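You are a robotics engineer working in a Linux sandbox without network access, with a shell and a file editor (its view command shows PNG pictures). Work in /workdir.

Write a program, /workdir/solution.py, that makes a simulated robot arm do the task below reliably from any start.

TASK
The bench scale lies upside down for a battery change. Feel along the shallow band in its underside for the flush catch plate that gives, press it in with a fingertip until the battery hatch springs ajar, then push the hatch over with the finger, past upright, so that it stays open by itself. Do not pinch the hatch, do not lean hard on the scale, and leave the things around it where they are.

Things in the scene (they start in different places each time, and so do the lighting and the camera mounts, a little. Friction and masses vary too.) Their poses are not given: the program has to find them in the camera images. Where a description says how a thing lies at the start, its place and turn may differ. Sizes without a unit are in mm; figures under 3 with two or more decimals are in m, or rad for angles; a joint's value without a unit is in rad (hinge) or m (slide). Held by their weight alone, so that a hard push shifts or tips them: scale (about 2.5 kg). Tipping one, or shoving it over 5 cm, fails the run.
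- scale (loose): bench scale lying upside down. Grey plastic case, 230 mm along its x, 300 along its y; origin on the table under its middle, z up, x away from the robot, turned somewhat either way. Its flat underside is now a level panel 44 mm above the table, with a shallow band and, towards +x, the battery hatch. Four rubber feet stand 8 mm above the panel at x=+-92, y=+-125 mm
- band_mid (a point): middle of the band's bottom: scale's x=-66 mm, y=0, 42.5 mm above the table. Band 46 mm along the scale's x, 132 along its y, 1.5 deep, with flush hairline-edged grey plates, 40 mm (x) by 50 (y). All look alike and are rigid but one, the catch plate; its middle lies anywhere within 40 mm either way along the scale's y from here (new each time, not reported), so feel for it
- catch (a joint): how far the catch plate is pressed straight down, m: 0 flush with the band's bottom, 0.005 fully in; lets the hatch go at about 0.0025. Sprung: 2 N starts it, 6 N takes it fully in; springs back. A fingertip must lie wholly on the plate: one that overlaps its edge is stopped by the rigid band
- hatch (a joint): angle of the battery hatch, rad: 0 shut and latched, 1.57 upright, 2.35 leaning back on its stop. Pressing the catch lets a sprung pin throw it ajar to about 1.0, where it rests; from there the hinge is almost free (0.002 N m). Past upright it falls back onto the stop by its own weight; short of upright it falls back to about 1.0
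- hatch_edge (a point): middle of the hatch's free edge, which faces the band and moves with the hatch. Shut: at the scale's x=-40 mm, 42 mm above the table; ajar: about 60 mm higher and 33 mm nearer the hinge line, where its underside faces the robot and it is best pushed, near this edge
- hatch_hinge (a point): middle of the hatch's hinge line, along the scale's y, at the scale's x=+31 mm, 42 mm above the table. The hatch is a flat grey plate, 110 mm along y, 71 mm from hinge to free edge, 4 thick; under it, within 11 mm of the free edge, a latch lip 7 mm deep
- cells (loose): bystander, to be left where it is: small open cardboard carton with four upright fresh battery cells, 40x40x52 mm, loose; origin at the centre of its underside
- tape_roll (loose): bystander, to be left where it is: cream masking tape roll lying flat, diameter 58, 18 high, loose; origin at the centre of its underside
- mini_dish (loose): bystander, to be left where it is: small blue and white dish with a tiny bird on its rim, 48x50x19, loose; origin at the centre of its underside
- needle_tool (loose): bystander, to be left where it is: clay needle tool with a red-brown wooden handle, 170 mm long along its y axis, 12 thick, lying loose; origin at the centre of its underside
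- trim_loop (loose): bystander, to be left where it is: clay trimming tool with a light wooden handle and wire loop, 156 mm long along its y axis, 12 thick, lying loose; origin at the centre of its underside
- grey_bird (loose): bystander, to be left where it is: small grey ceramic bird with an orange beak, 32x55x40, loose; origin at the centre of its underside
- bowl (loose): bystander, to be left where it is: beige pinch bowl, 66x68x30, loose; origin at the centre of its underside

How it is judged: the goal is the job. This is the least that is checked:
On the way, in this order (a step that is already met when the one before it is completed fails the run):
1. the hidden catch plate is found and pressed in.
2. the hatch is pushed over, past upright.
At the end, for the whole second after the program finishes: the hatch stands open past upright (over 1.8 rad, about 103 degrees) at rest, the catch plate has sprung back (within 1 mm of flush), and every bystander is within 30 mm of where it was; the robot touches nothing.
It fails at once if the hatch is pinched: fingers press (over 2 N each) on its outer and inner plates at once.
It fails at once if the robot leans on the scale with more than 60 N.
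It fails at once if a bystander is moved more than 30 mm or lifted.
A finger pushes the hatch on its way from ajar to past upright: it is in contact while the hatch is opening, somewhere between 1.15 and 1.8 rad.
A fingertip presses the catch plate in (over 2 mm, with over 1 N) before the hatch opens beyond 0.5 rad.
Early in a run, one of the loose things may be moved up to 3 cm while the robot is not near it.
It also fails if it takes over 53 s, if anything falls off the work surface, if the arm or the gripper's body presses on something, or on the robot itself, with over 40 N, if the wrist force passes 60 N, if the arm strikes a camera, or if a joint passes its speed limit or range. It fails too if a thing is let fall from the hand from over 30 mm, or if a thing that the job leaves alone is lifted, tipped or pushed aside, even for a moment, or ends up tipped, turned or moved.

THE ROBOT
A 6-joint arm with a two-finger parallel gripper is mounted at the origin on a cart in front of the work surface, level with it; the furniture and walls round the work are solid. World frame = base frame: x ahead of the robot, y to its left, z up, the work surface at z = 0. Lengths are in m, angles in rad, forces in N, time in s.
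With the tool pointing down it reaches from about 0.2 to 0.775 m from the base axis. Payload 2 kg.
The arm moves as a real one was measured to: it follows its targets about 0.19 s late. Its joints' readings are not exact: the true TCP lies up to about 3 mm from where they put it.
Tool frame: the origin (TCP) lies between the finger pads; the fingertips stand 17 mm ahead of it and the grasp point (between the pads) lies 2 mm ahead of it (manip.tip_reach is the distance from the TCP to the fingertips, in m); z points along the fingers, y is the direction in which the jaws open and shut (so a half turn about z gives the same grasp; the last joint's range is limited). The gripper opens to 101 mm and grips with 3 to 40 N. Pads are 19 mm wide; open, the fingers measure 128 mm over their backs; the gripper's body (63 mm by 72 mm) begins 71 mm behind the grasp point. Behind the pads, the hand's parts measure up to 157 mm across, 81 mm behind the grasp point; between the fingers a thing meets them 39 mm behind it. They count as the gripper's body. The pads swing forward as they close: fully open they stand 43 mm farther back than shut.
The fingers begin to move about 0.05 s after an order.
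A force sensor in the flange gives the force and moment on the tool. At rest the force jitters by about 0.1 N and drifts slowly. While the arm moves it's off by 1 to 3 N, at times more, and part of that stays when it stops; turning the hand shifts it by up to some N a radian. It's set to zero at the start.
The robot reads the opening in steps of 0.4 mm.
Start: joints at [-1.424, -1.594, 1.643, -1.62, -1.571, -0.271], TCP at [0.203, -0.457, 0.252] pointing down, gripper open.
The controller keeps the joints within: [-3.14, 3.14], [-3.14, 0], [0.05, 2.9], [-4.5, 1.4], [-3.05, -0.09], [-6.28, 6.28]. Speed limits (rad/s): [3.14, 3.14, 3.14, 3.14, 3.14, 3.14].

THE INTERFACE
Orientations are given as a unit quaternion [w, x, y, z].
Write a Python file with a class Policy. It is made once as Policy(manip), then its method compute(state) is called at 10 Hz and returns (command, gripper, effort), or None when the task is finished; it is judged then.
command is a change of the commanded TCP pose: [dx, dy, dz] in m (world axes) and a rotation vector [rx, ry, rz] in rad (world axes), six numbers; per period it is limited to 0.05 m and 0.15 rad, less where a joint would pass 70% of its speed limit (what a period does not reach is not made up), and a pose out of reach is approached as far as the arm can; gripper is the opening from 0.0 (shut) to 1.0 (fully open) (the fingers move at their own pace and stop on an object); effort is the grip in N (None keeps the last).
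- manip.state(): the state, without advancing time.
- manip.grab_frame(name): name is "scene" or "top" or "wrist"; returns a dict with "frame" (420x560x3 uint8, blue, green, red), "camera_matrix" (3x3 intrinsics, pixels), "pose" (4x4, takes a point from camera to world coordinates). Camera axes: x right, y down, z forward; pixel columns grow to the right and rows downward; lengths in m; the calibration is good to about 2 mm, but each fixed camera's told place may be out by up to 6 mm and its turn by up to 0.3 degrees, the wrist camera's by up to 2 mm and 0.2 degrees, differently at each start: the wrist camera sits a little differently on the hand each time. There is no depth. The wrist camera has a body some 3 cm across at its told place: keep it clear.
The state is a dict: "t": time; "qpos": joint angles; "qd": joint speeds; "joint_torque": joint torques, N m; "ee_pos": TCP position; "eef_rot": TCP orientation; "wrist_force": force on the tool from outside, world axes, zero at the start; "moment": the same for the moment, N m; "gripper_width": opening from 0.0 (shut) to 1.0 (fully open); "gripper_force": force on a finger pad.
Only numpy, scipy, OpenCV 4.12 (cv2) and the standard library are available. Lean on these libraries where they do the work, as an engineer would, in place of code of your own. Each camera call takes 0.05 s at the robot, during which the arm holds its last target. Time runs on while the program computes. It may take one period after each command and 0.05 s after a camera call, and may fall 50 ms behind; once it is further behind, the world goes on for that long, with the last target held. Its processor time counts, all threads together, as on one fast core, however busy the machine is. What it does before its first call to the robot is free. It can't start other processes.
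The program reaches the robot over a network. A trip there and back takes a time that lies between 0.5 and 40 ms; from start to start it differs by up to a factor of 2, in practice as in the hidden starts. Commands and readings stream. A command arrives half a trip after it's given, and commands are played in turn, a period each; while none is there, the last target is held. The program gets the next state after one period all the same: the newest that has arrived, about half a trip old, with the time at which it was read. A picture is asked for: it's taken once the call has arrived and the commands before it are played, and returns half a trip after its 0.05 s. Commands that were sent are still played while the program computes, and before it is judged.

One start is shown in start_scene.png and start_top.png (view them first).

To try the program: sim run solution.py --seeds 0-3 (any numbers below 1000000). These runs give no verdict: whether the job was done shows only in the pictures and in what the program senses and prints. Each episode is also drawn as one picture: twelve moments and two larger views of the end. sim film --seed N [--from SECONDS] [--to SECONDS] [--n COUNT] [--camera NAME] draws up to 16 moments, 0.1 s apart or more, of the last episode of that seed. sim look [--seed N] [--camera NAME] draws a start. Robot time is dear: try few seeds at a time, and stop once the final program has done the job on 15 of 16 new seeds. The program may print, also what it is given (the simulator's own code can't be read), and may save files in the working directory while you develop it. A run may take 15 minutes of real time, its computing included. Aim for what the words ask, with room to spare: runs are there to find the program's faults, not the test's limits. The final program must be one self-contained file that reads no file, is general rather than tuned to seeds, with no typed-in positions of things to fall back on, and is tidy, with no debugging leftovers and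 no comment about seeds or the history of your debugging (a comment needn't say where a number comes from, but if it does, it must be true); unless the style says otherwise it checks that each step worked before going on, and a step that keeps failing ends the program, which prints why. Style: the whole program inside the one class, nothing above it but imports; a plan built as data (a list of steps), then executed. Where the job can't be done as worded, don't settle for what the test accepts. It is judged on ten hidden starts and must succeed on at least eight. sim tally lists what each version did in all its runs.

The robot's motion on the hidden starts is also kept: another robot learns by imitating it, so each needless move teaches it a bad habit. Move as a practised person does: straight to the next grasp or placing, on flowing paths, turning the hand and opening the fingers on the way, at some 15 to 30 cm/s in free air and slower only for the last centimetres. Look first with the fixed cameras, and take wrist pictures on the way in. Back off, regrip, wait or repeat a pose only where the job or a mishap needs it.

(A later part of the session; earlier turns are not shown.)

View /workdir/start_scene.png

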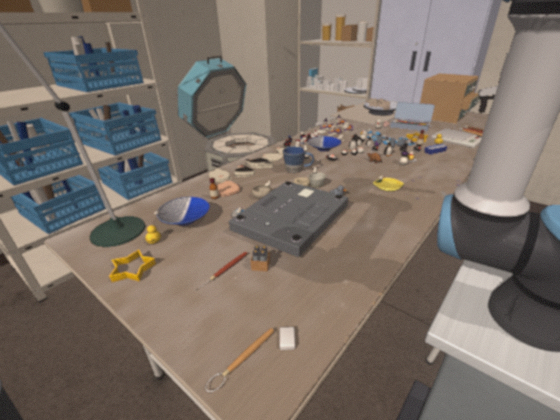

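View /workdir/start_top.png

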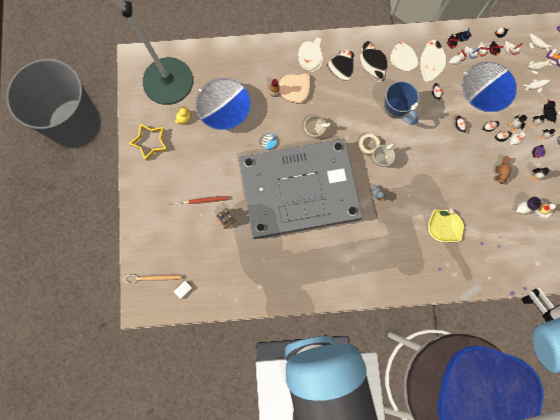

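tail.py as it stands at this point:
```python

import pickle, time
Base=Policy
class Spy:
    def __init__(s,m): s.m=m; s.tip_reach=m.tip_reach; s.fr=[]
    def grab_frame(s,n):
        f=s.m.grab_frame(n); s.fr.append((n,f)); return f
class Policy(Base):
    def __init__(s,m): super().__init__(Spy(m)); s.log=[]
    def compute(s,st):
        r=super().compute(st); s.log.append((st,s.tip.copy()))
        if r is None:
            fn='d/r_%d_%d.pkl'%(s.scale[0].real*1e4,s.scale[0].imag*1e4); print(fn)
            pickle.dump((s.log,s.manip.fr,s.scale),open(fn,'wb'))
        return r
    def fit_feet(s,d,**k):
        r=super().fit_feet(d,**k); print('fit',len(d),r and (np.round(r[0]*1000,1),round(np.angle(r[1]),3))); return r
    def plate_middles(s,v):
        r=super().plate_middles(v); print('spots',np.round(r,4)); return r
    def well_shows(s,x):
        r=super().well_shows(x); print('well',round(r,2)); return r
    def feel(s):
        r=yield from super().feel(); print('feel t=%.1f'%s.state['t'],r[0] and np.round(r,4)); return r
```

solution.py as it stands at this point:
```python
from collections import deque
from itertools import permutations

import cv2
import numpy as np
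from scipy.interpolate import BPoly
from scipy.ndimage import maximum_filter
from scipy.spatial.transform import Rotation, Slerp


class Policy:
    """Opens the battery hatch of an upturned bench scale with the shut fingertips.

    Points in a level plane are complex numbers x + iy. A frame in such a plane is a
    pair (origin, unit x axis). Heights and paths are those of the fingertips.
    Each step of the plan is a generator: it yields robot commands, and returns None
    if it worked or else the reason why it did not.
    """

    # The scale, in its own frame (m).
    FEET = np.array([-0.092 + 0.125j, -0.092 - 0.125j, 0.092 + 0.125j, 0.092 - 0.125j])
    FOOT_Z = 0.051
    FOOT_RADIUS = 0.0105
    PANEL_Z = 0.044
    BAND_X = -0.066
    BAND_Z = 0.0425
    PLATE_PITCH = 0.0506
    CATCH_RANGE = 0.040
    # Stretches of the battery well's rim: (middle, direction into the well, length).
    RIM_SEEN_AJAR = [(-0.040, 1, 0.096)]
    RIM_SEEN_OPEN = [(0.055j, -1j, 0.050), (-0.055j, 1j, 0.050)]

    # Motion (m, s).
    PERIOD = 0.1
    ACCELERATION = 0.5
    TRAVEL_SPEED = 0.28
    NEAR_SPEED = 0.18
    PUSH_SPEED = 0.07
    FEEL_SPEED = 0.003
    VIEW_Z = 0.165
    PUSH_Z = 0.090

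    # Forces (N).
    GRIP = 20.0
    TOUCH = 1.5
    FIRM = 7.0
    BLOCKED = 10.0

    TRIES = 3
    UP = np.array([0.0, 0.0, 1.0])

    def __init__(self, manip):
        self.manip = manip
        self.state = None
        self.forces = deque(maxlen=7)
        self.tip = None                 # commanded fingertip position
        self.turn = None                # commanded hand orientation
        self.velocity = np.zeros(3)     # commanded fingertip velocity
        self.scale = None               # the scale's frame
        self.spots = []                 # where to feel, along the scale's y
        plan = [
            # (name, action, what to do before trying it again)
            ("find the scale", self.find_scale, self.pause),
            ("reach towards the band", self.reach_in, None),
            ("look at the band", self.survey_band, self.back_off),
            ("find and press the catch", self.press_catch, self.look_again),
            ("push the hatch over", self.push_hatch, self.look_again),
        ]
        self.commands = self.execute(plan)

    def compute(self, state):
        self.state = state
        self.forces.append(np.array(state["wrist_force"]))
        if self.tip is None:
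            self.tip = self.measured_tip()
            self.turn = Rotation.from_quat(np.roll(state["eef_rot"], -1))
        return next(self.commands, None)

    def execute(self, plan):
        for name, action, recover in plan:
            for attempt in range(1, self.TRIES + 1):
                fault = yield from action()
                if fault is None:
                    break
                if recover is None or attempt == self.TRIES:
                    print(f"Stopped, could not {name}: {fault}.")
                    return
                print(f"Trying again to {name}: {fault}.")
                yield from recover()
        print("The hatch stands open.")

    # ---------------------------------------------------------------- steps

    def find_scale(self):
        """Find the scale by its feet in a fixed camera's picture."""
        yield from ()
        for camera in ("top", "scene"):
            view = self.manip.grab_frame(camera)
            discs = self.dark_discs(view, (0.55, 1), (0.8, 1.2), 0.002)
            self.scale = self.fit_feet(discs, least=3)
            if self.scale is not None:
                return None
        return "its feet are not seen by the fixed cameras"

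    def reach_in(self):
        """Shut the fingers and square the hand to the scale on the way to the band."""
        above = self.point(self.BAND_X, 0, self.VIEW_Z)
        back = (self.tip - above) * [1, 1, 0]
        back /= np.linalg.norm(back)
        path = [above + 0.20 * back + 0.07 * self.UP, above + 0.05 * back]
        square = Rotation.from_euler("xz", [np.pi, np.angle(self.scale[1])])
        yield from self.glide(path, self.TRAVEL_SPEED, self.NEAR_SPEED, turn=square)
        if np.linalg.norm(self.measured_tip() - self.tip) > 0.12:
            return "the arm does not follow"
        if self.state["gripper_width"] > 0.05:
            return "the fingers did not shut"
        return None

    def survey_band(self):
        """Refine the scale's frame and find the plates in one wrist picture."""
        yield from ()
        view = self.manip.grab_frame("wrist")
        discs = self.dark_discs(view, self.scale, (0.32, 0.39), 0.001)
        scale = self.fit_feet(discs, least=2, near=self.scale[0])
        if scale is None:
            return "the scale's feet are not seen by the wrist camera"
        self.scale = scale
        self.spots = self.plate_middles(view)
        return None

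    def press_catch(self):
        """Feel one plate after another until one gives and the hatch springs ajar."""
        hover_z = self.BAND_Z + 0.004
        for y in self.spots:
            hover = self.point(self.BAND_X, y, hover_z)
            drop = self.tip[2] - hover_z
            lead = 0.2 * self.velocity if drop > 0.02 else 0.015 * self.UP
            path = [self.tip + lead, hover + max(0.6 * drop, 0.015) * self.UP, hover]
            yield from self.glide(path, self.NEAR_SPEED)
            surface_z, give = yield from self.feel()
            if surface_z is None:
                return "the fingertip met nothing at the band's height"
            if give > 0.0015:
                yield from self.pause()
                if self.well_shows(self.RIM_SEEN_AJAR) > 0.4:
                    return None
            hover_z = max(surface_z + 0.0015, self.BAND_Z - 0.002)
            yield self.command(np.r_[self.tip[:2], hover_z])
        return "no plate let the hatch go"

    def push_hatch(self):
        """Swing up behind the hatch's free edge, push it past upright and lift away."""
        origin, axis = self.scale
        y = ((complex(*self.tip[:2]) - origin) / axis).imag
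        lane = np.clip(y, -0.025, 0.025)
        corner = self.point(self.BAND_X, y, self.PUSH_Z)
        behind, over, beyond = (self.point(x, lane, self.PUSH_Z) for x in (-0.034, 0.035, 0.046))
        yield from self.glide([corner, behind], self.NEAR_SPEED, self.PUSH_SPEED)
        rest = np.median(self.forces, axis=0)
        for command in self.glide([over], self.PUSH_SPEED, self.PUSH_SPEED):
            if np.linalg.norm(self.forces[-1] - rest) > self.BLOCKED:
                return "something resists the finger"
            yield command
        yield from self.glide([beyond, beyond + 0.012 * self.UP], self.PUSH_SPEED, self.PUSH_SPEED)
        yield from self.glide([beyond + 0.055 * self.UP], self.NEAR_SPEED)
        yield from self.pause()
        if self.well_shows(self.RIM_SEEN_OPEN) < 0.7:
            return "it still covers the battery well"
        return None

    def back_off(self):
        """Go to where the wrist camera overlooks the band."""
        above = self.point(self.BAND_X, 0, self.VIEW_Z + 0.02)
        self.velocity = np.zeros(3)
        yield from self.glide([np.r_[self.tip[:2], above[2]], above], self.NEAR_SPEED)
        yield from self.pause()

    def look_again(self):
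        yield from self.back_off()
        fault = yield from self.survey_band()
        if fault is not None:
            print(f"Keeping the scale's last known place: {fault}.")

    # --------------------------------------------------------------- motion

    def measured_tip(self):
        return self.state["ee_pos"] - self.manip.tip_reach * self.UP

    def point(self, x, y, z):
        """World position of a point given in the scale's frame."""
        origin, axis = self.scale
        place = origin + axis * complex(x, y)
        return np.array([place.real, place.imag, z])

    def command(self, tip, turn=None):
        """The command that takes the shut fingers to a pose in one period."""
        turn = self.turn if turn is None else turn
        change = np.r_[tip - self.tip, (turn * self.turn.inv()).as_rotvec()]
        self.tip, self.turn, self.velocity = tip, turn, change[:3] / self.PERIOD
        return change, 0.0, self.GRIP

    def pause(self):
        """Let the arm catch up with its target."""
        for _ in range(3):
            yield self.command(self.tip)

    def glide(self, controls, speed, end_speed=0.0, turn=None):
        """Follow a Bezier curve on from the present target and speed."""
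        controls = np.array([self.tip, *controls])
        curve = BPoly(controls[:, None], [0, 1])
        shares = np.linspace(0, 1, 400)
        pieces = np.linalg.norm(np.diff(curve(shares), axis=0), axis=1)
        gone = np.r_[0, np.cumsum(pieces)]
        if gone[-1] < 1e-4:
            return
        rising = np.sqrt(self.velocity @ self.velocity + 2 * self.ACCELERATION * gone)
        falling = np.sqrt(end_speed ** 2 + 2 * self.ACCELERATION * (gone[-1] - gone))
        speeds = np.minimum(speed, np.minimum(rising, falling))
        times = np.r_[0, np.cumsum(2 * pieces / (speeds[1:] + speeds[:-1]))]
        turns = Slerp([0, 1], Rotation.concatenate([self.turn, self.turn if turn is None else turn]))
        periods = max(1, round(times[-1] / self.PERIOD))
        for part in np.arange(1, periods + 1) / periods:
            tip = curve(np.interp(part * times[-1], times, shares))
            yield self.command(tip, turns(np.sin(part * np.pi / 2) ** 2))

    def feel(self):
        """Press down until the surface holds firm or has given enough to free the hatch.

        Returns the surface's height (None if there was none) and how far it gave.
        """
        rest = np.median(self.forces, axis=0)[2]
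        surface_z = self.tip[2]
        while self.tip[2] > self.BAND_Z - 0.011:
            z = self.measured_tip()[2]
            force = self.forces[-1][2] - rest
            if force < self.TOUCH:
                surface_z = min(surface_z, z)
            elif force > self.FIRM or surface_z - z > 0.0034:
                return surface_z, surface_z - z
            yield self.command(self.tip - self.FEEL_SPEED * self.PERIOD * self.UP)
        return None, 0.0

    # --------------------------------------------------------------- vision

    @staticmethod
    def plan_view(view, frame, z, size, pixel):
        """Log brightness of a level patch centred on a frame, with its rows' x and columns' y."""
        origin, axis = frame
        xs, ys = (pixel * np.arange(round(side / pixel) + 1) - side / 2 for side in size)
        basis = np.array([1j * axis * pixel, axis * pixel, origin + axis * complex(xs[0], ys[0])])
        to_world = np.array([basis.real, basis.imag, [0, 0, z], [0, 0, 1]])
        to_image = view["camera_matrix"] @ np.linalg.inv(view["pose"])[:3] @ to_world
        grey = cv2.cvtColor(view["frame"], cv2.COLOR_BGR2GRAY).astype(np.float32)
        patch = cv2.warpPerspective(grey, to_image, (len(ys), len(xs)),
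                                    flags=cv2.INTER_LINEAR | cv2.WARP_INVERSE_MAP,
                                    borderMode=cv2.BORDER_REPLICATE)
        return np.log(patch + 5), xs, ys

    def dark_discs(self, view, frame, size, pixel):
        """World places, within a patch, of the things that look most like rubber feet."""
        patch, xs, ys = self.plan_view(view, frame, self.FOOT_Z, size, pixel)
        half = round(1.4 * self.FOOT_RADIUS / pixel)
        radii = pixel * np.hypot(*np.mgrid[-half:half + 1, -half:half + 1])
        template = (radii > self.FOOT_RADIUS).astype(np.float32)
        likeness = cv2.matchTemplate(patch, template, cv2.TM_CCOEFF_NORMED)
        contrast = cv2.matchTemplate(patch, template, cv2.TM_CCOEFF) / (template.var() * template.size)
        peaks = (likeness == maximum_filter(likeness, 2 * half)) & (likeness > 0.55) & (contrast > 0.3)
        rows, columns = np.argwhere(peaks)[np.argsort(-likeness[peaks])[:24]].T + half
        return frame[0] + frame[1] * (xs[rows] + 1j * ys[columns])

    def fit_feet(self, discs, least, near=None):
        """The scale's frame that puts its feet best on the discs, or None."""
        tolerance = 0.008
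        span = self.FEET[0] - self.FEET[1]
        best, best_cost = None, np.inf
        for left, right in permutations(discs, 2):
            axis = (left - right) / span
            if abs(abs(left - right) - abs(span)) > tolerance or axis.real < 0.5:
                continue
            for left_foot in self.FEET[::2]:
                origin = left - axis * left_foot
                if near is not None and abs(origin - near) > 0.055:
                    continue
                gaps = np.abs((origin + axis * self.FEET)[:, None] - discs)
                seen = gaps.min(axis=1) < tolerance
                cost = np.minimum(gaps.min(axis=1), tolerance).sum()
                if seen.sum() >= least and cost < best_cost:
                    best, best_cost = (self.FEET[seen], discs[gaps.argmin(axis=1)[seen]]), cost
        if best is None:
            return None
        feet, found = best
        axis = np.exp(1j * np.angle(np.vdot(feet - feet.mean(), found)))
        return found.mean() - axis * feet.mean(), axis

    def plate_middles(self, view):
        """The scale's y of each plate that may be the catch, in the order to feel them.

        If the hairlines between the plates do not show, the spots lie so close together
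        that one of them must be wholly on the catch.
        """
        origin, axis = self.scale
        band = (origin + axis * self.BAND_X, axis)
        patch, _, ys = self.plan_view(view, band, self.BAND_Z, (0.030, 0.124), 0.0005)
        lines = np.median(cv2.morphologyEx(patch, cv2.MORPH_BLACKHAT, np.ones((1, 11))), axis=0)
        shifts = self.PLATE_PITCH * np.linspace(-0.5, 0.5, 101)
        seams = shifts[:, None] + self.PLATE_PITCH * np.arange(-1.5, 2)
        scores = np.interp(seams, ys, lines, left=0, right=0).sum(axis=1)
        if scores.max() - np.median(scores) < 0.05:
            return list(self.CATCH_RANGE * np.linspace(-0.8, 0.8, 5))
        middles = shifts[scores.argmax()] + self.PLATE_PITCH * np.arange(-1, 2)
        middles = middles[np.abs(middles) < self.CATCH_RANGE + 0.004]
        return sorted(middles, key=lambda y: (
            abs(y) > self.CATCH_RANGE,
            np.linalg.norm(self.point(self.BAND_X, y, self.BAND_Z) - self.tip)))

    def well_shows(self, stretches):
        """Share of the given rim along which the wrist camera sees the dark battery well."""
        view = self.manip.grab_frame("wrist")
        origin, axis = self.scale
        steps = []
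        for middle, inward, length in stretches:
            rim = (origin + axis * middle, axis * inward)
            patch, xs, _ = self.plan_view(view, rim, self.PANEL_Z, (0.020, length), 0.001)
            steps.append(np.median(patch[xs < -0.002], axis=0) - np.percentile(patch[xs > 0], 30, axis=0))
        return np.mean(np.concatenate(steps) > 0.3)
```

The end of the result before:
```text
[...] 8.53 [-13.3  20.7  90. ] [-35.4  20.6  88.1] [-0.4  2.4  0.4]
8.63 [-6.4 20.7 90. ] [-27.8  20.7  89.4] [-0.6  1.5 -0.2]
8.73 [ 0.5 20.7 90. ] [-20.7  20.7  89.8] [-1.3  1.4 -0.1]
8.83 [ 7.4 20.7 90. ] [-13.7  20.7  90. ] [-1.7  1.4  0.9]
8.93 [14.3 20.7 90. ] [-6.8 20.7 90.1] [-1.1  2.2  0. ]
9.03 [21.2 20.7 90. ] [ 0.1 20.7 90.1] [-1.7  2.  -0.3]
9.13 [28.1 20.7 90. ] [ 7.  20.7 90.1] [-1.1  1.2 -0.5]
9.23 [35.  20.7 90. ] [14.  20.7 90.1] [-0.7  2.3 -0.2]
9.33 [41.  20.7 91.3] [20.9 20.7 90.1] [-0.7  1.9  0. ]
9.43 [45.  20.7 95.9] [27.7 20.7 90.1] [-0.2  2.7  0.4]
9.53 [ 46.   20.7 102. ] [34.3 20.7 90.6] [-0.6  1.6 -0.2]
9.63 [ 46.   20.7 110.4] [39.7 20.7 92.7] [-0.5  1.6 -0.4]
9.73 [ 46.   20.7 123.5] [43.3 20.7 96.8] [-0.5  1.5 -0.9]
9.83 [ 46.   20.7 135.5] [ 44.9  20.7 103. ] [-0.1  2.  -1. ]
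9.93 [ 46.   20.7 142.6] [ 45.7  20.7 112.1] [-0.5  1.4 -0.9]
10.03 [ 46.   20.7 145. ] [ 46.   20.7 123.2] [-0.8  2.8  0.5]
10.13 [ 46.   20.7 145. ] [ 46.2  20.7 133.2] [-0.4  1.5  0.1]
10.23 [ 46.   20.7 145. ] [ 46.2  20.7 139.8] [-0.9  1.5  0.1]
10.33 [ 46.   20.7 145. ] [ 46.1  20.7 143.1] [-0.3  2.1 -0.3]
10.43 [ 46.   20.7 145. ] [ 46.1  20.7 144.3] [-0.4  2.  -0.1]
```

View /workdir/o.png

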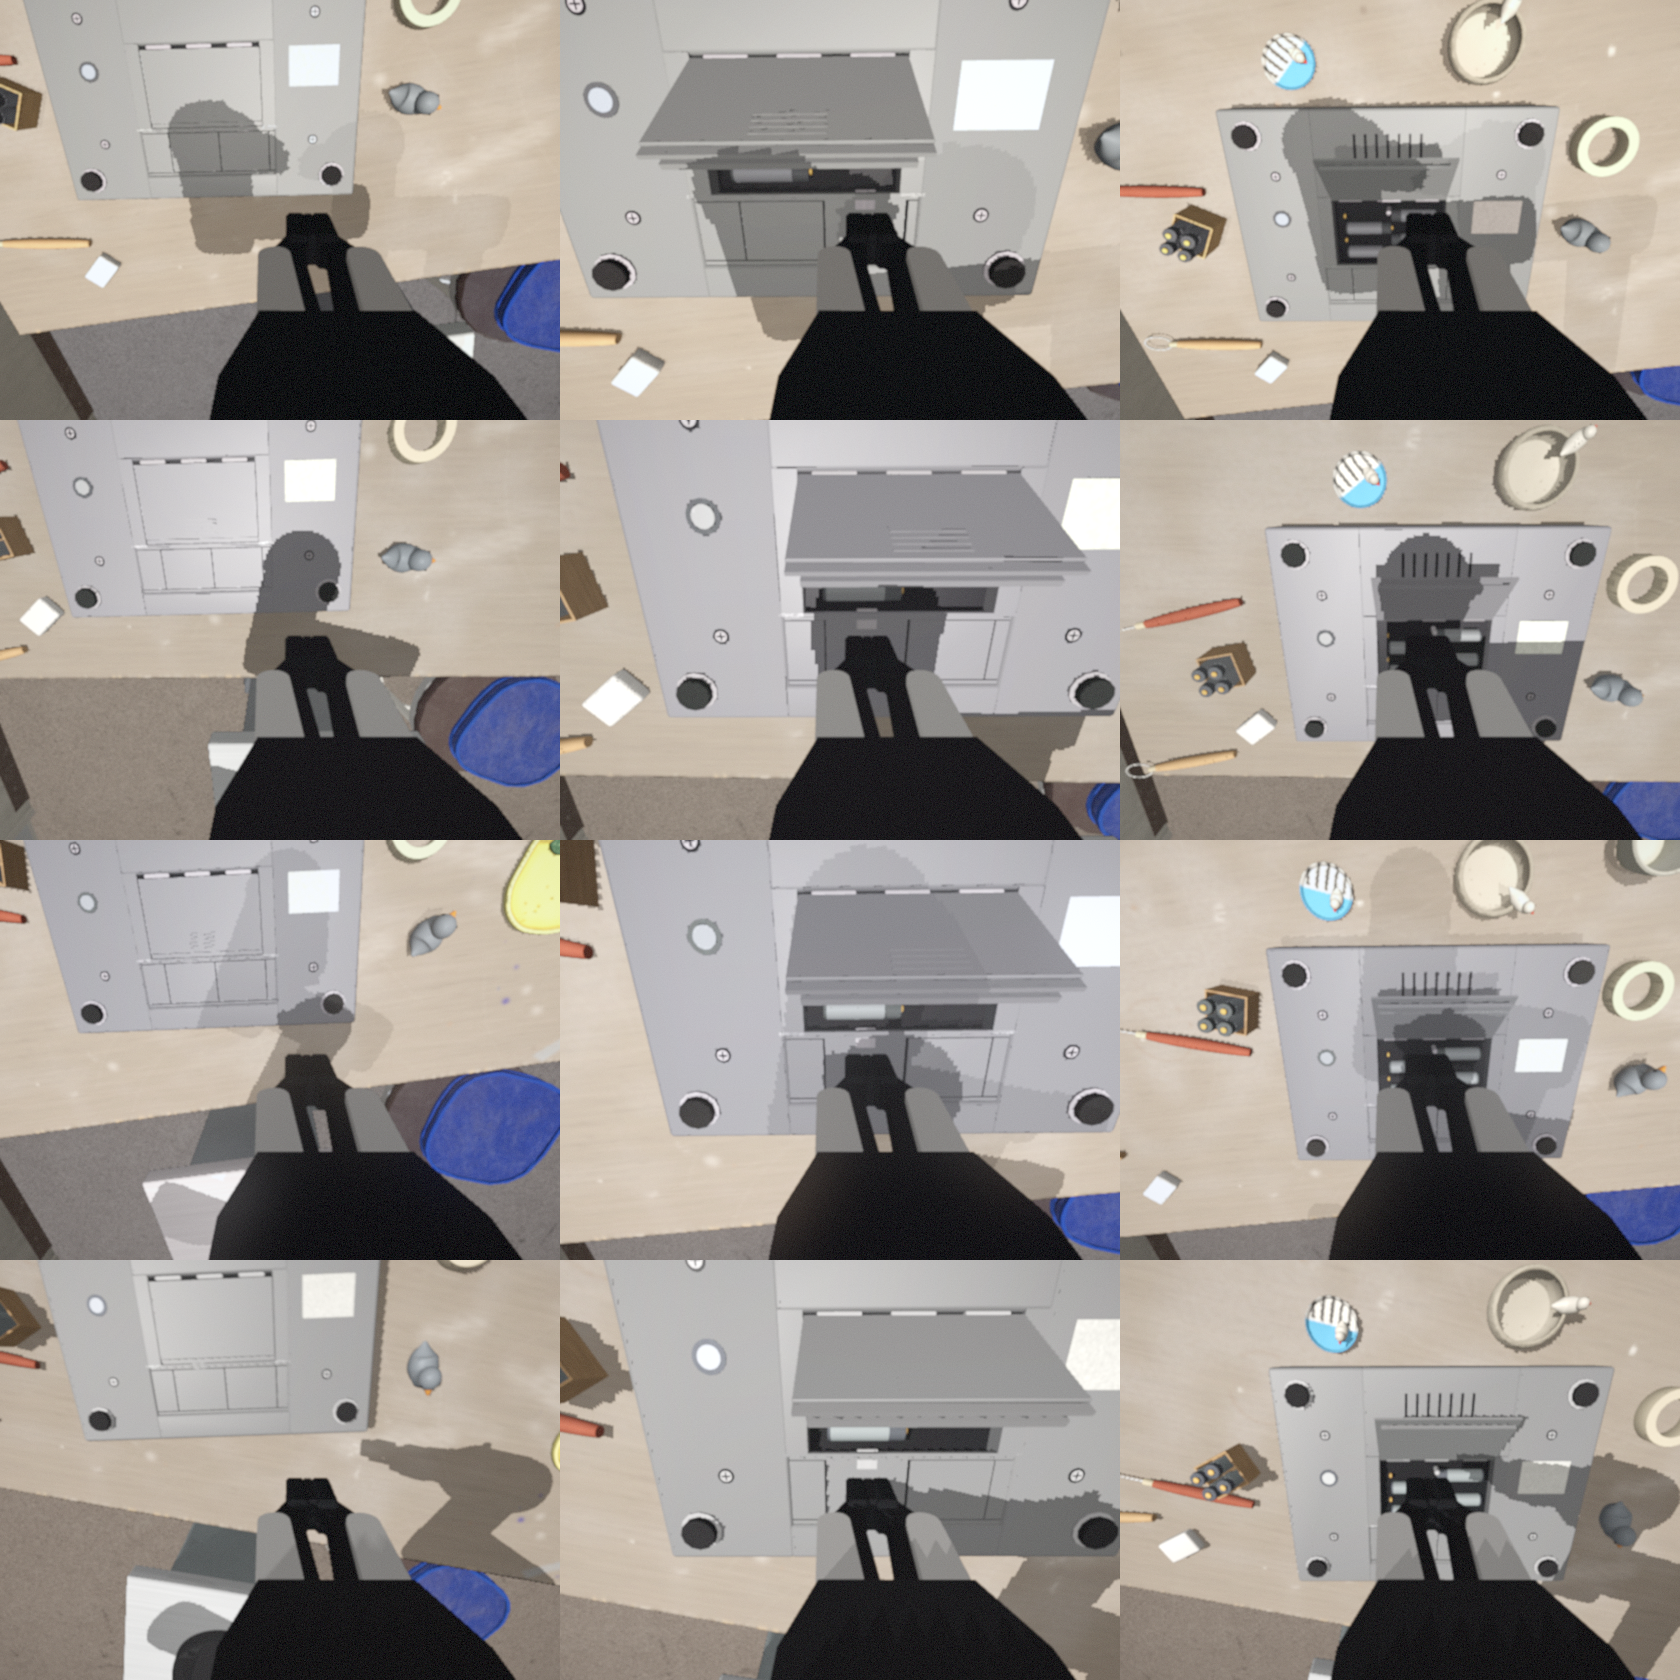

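```bash
cd /workdir; python3 - <<'E'
s=open('solution.py').read()
def rep(a,b):
    global s
    assert s.count(a)==1,a
    s=s.replace(a,b)
rep("lead = 0.2 * self","lead = 0.12 * self")
rep(s[s.index("            surface_z, give = yield from self.feel()"):s.index("            yield self.command(np.r_[self.tip[:2], hover_z])")],
'''            ajar, surface_z = yield from self.feel()
            if ajar:
                return None
            if surface_z is None:
                return "the fingertip met nothing firm at the band's height"
            hover_z = surface_z + 0.0015
''')
rep(s[s.index("        origin, axis = self.scale\n        y = (("):s.index("        rest = np.median(self.forces, axis=0)\n")],
'''        lifted = np.r_[self.tip[:2], self.PUSH_Z]
        lined_up, behind, over, beyond = (self.point(x, 0, self.PUSH_Z)
                                          for x in (-0.055, -0.034, 0.035, 0.046))
        yield from self.glide([lifted, lined_up, behind], self.NEAR_SPEED, self.PUSH_SPEED)
''')
rep(s[s.index("    def feel(self):"):s.index("    # --------------------------------------------------------------- vision")],
'''    def feel(self):
        """Press down until the surface holds firm, or gives and the hatch is seen ajar.

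        Returns whether the hatch is ajar, and the surface's height (None if there was none).
        """
        rest = np.median(self.forces, axis=0)[2]
        surface_z = self.tip[2]
        depth = self.PRESS_DEPTH
        while self.tip[2] > self.BAND_Z - 0.011:
            z = self.measured_tip()[2]
            force = self.forces[-1][2] - rest
            if force < self.TOUCH:
                surface_z = min(surface_z, z)
            firm = force > self.FIRM
            if surface_z - z > (self.PRESS_DEPTH / 2 if firm else depth):
                yield from self.pause()
                if self.well_shows(self.RIM_SEEN_AJAR) > 0.5:
                    return True, surface_z
                depth += self.PRESS_DEPTH
            if firm:
                return False, surface_z
            yield self.command(self.tip - self.FEEL_SPEED * self.PERIOD * self.UP)
        return False, None

''')
rep("    PUSH_Z = 0.090\n","    PUSH_Z = 0.090\n    PRESS_DEPTH = 0.0034\n")
open('solution.py','w').write(s)
t=open('tail.py').read().replace("r[0] and np.round(r,4))","r)");open('tail.py','w').write(t)
E
cat > fault.py <<'E'

B2=Policy
class Policy(B2):
    n=0; k=0
    def find_scale(s):
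        r=yield from super().find_scale(); s.scale=(s.scale[0]+.021-.021j,s.scale[1]); return r
    def survey_band(s):
        r=yield from super().survey_band(); s.n+=1
        if s.n==1: s.scale=(s.scale[0]-.022,s.scale[1])
        if s.n==2: s.spots=list(s.CATCH_RANGE*np.linspace(-.8,.8,5))
        return r
    def push_hatch(s):
        s.k+=1; s.PUSH_Z=.125 if s.k==1 else .09
        return (yield from super().push_hatch())
E
cat solution.py tail.py > dbg.py; cat dbg.py fault.py > flt.py; sim run flt.py --seeds 6-7
```

```text
seed 6: ran (25.77 s)
  peaks (forces smoothed over 0.04 s; joint_speed as a share of its limit): {'wrist_N': 16.02, 'joint_speed': 0.21}
  printed:
    fit 13 (np.complex128(573-6.5j), np.float64(-0.072))
    fit 3 (np.complex128(570.6-3.8j), np.float64(-0.072))
    spots [-0.0116  0.039 ]
    feel t=4.0 (False, np.float64(0.04471628417249988))
    feel t=5.5 (False, np.float64(0.04473977155813955))
    Trying again to find and press the catch: no plate let the hatch go.
    fit 2 (np.complex128(570.7-4.3j), np.float64(-0.072))
    spots [-0.0121  0.0385]
    feel t=9.9 (False, np.float64(0.043211492333737174))
    feel t=11.2 (False, np.float64(0.04323382530302498))
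    feel t=12.6 (False, np.float64(0.043256186265704745))
    feel t=14.1 (False, np.float64(0.04327167817167666))
    well 1.0
    feel t=16.8 (True, np.float64(0.04329149214548159))
    well 0.1
    Trying again to push the hatch over: it still covers the battery well.
    fit 6 (np.complex128(571.2-4.1j), np.float64(-0.071))
    spots [-0.0116  0.039 ]
    well 1.0
    The hatch stands open.
    d/r_5711_-41.pkl
seed 7: ran (21.87 s)
  peaks (forces smoothed over 0.04 s; joint_speed as a share of its limit): {'wrist_N': 16.42, 'joint_speed': 0.24}
  printed:
    fit 14 (np.complex128(502+66.5j), np.float64(-0.595))
    fit 4 (np.complex128(497.7+67.3j), np.float64(-0.591))
    spots [-0.0157  0.0349]
    feel t=4.5 (False, np.float64(0.04471526831776155))
    feel t=6.0 (False, np.float64(0.04473635532974047))
    Trying again to find and press the catch: no plate let the hatch go.
    fit 3 (np.complex128(498.2+67.7j), np.float64(-0.587))
    spots [-0.0162  0.0344]
    feel t=10.3 (False, np.float64(0.04321707868936923))
    well 0.99
    feel t=13.0 (True, np.float64(0.043235555652086984))
    well 0.35
    Trying again to push the hatch over: it still covers the battery well.
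    fit 6 (np.complex128(498.4+67.9j), np.float64(-0.59))
    spots [-0.0162  0.0344]
    well 1.0
    The hatch stands open.
    d/r_4983_678.pkl
seed 6 drawn, picture: /workdir/pics/film_14_6.png
seed 7 drawn, picture: /workdir/pics/film_14_7.png
2 run
```

```bash
cd /workdir; cat > off2.py <<'E'
from solution import *
import pickle,glob
P=Policy(None);ims=[]
for f in sorted(glob.glob('d/r_*')):
    log,fr,(o,u)=pickle.load(open(f,'rb'))
    for i in (1,-1):
        v=fr[i][1];d=P.dark_discs(v,(o,u),(.32,.39),.001);r=P.fit_feet(d,2,o)
        print(f,i,np.round((d-o)/u*1000),np.round((r[0]-o)*1000,1),round(np.angle(r[1]/u),3))
    ims.append(fr[1][1]['frame'])
cv2.imwrite('o.png',np.vstack([np.hstack(ims[:3]),np.hstack(ims[3:6])]))
E
python3 off2.py
```

View /workdir/o.png

```text
d/r_4758_1333.pkl 1 [-92.+124.j -92.-124.j -37.+174.j] 0j 0.0
d/r_4758_1333.pkl -1 [ 92.+124.j  92.-125.j -92.+124.j -91.-126.j -32.-167.j   1.-136.j] (0.3-0.7j) 0.002
d/r_4958_-314.pkl 1 [-92.+124.j -92.-123.j  34.+158.j] (0.1+0.5j) -0.0
d/r_4958_-314.pkl -1 [ 92.+125.j  93.-122.j -90.+125.j -89.-123.j  -8.-180.j] (1.6+1.1j) 0.004
d/r_4983_678.pkl 1 [ 91.-125.j  91.+124.j -92.+124.j  57.+155.j] (-0.9-0.2j) -0.0
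d/r_4983_678.pkl -1 [ 92.+124.j  92.-125.j -91.+124.j -88.-129.j] (0.2-1.9j) 0.008
d/r_5073_690.pkl 1 [-92.-124.j -92.+124.j] 0j 0.0
d/r_5073_690.pkl -1 [ 91.-125.j  92.+124.j -91.+124.j -92.-124.j] (0.1-0.2j) -0.004
d/r_5489_1428.pkl 1 [-92.+124.j -92.-124.j] 0j -0.0
d/r_5489_1428.pkl -1 [ 92.+124.j  91.-124.j -90.+125.j  21. +15.j  -9.  +9.j] (0.1+0.1j) -0.005
d/r_5711_-41.pkl 1 [-92.+125.j -93.-125.j] (-0.5-0.3j) -0.004
d/r_5711_-41.pkl -1 [ 92.+125.j  92.-125.j -92.+125.j   5.-175.j  20. +23.j] 0j -0.0
```

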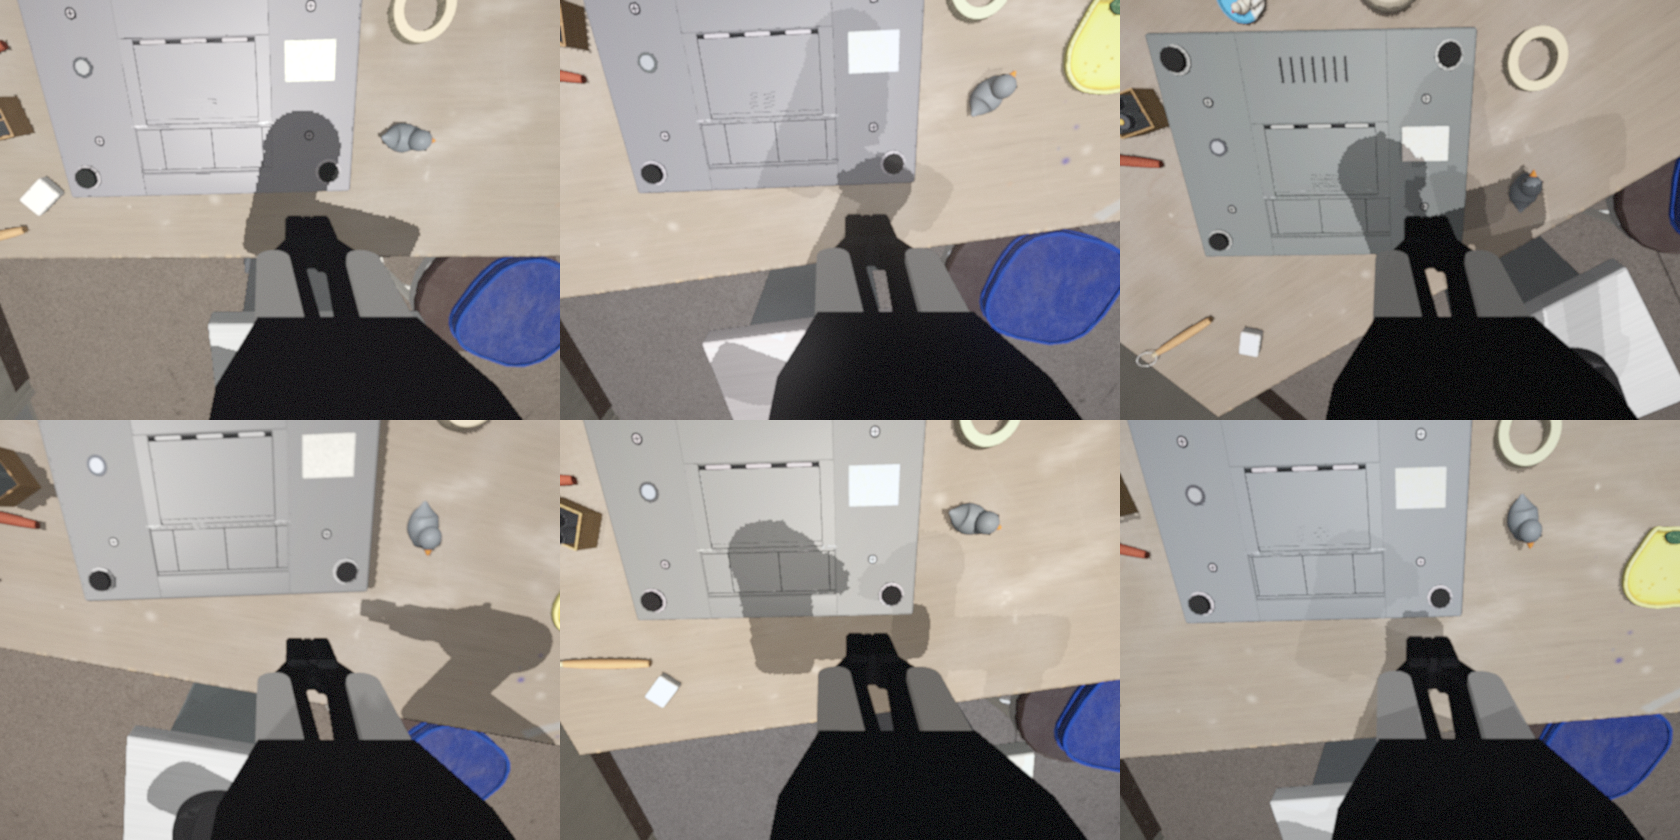

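```bash
cd /workdir; sim run solution.py --seeds 100-107
```

```text
seed 100: ran (13.22 s)
  peaks (forces smoothed over 0.04 s; joint_speed as a share of its limit): {'wrist_N': 16.77, 'joint_speed': 0.24}
  printed:
    The hatch stands open.
seed 101: ran (10.17 s)
  peaks (forces smoothed over 0.04 s; joint_speed as a share of its limit): {'wrist_N': 5.17, 'joint_speed': 0.23}
  printed:
    The hatch stands open.
seed 102: ran (11.93 s)
  peaks (forces smoothed over 0.04 s; joint_speed as a share of its limit): {'wrist_N': 16.53, 'joint_speed': 0.23}
  printed:
    The hatch stands open.
seed 103: ran (10.3 s)
  peaks (forces smoothed over 0.04 s; joint_speed as a share of its limit): {'wrist_N': 5.23, 'joint_speed': 0.23}
  printed:
    The hatch stands open.
seed 104: ran (10.17 s)
  peaks (forces smoothed over 0.04 s; joint_speed as a share of its limit): {'wrist_N': 5.14, 'joint_speed': 0.23}
  printed:
    The hatch stands open.
seed 105: ran (12.21 s)
  peaks (forces smoothed over 0.04 s; joint_speed as a share of its limit): {'wrist_N': 15.71, 'joint_speed': 0.26}
  printed:
    The hatch stands open.
seed 106: ran (10.23 s)
  peaks (forces smoothed over 0.04 s; joint_speed as a share of its limit): {'wrist_N': 5.16, 'joint_speed': 0.23}
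  printed:
    The hatch stands open.
seed 107: ran (10.63 s)
  peaks (forces smoothed over 0.04 s; joint_speed as a share of its limit): {'wrist_N': 5.12, 'joint_speed': 0.26}
  printed:
    The hatch stands open.
seed 100 drawn, picture: /workdir/pics/film_22_100.png
seed 101 drawn, picture: /workdir/pics/film_22_101.png
seed 102 drawn, picture: /workdir/pics/film_22_102.png
seed 103 drawn, picture: /workdir/pics/film_22_103.png
seed 104 drawn, picture: /workdir/pics/film_22_104.png
seed 105 drawn, picture: /workdir/pics/film_22_105.png
seed 106 drawn, picture: /workdir/pics/film_22_106.png
seed 107 drawn, picture: /workdir/pics/film_22_107.png
8 run
```

```bash
cd /workdir; sim run solution.py --seeds 108-115; python3 - <<'E'
import cv2,glob,numpy as np
ims=[]
for s in range(100,116):
    a=cv2.imread(glob.glob(f'pics/film_*_{s}.png')[0])
    ims.append(np.vstack([np.hstack([a[40:225,25:275],a[490:675,925:1175]]),cv2.resize(a[675:1025,:600],(500,292))]))
cv2.imwrite('o.png',np.vstack([np.hstack(ims[i:i+4]) for i in range(0,16,4)]))
E
sim tally; sim film --seed 102 --from 6.4 --to 10 --n 12 --camera wrist
```

View /workdir/o.png

```text
seed 108: ran (10.52 s)
  peaks (forces smoothed over 0.04 s; joint_speed as a share of its limit): {'wrist_N': 5.28, 'joint_speed': 0.23}
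  printed:
    The hatch stands open.
seed 109: ran (10.12 s)
  peaks (forces smoothed over 0.04 s; joint_speed as a share of its limit): {'wrist_N': 5.16, 'joint_speed': 0.23}
  printed:
    The hatch stands open.
seed 110: ran (10.23 s)
  peaks (forces smoothed over 0.04 s; joint_speed as a share of its limit): {'wrist_N': 5.34, 'joint_speed': 0.24}
  printed:
    The hatch stands open.
seed 111: ran (10.22 s)
  peaks (forces smoothed over 0.04 s; joint_speed as a share of its limit): {'wrist_N': 5.09, 'joint_speed': 0.21}
  printed:
    The hatch stands open.
seed 112: ran (10.43 s)
  peaks (forces smoothed over 0.04 s; joint_speed as a share of its limit): {'wrist_N': 5.22, 'joint_speed': 0.23}
  printed:
    The hatch stands open.
seed 113: ran (9.92 s)
  peaks (forces smoothed over 0.04 s; joint_speed as a share of its limit): {'wrist_N': 5.1, 'joint_speed': 0.22}
  printed:
    The hatch stands open.
seed 114: ran (10.32 s)
  peaks (forces smoothed over 0.04 s; joint_speed as a share of its limit): {'wrist_N': 5.2, 'joint_speed': 0.23}
  printed:
    The hatch stands open.
seed 115: ran (10.54 s)
  peaks (forces smoothed over 0.04 s; joint_speed as a share of its limit): {'wrist_N': 5.26, 'joint_speed': 0.23}
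  printed:
    The hatch stands open.
seed 108 drawn, picture: /workdir/pics/film_30_108.png
seed 109 drawn, picture: /workdir/pics/film_30_109.png
seed 110 drawn, picture: /workdir/pics/film_30_110.png
seed 111 drawn, picture: /workdir/pics/film_30_111.png
seed 112 drawn, picture: /workdir/pics/film_30_112.png
seed 113 drawn, picture: /workdir/pics/film_30_113.png
seed 114 drawn, picture: /workdir/pics/film_30_114.png
seed 115 drawn, picture: /workdir/pics/film_30_115.png
8 run
version 1, grab.py: 6 runs, on seeds 0-5; peak wrist force 0 N, highest fall 0 mm, largest shift of a thing to be left alone 0 mm
version 2, exp.py: 2 runs, on seeds 0-1; peak wrist force 28 N, highest fall 0 mm, largest shift of a thing to be left alone 0 mm
version 3, dbg.py: 4 runs, on seeds 2-5; peak wrist force 16 N, highest fall 0 mm, largest shift of a thing to be left alone 0 mm
version 4, flt.py: 2 runs, on seeds 6-7; peak wrist force 16 N, highest fall 0 mm, largest shift of a thing to be left alone 0 mm
version 5, solution.py as it stands: 16 runs, on seeds 100-115; peak wrist force 17 N, highest fall 0 mm, largest shift of a thing to be left alone 0 mm
picture: /workdir/pics/part_0_102.png
```

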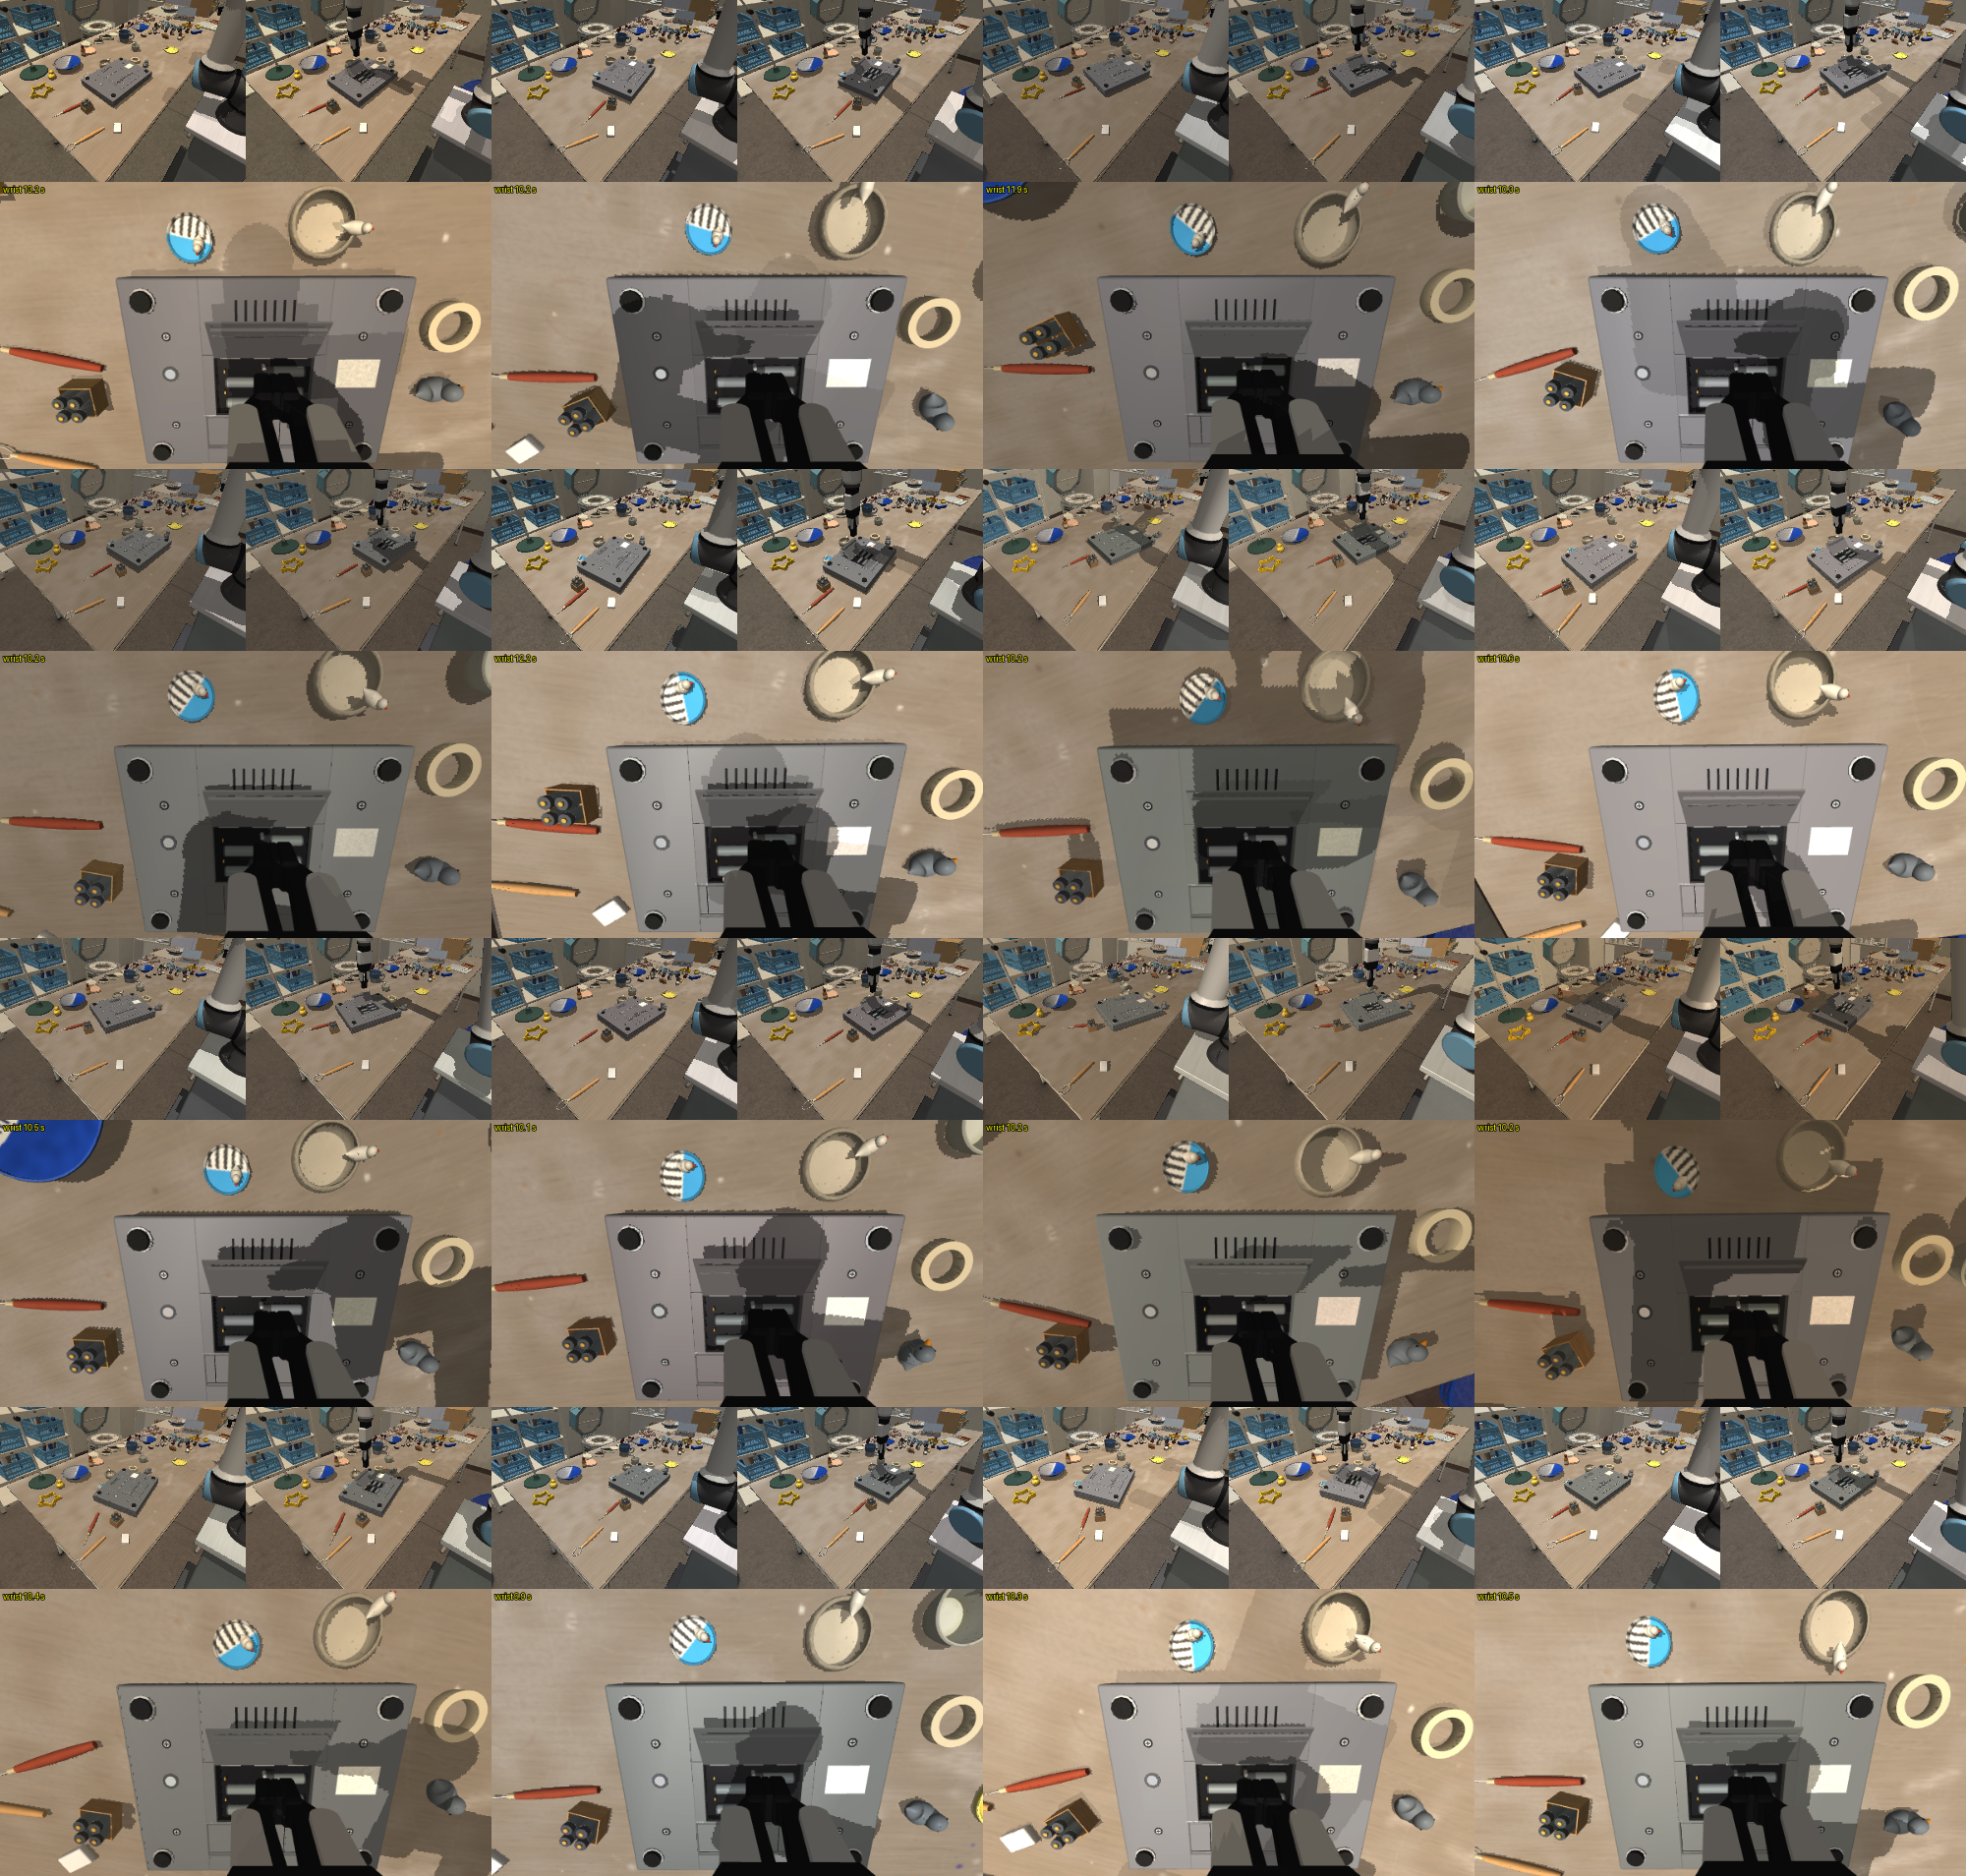

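View /workdir/pics/part_0_102.png

```bash
cd /workdir; rm -rf d __pycache__ grab.py exp.py dbg.py flt.py fault.py tail.py off.py off2.py v.py v2.py v3.py v4.py o.png; ls; grep -n -i -E 'seed|pickle|open\(|print' solution.py; sim tally | tail -1
```

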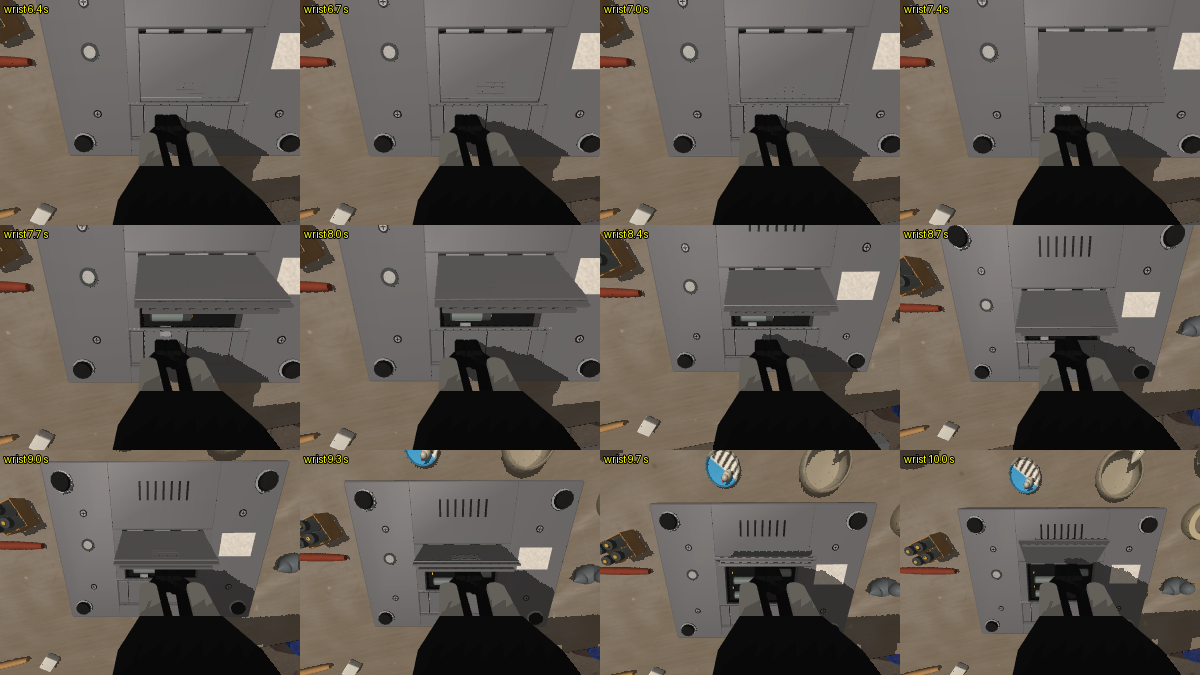

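```text
pics
solution.py
start_scene.png
start_top.png
87:                    print(f"Stopped, could not {name}: {fault}.")
89:                print(f"Trying again to {name}: {fault}.")
91:        print("The hatch stands open.")
179:            print(f"Keeping the scale's last known place: {fault}.")
version 5, solution.py as it stands: 16 runs, on seeds 100-115; peak wrist force 17 N, highest fall 0 mm, largest shift of a thing to be left alone 0 mm
```

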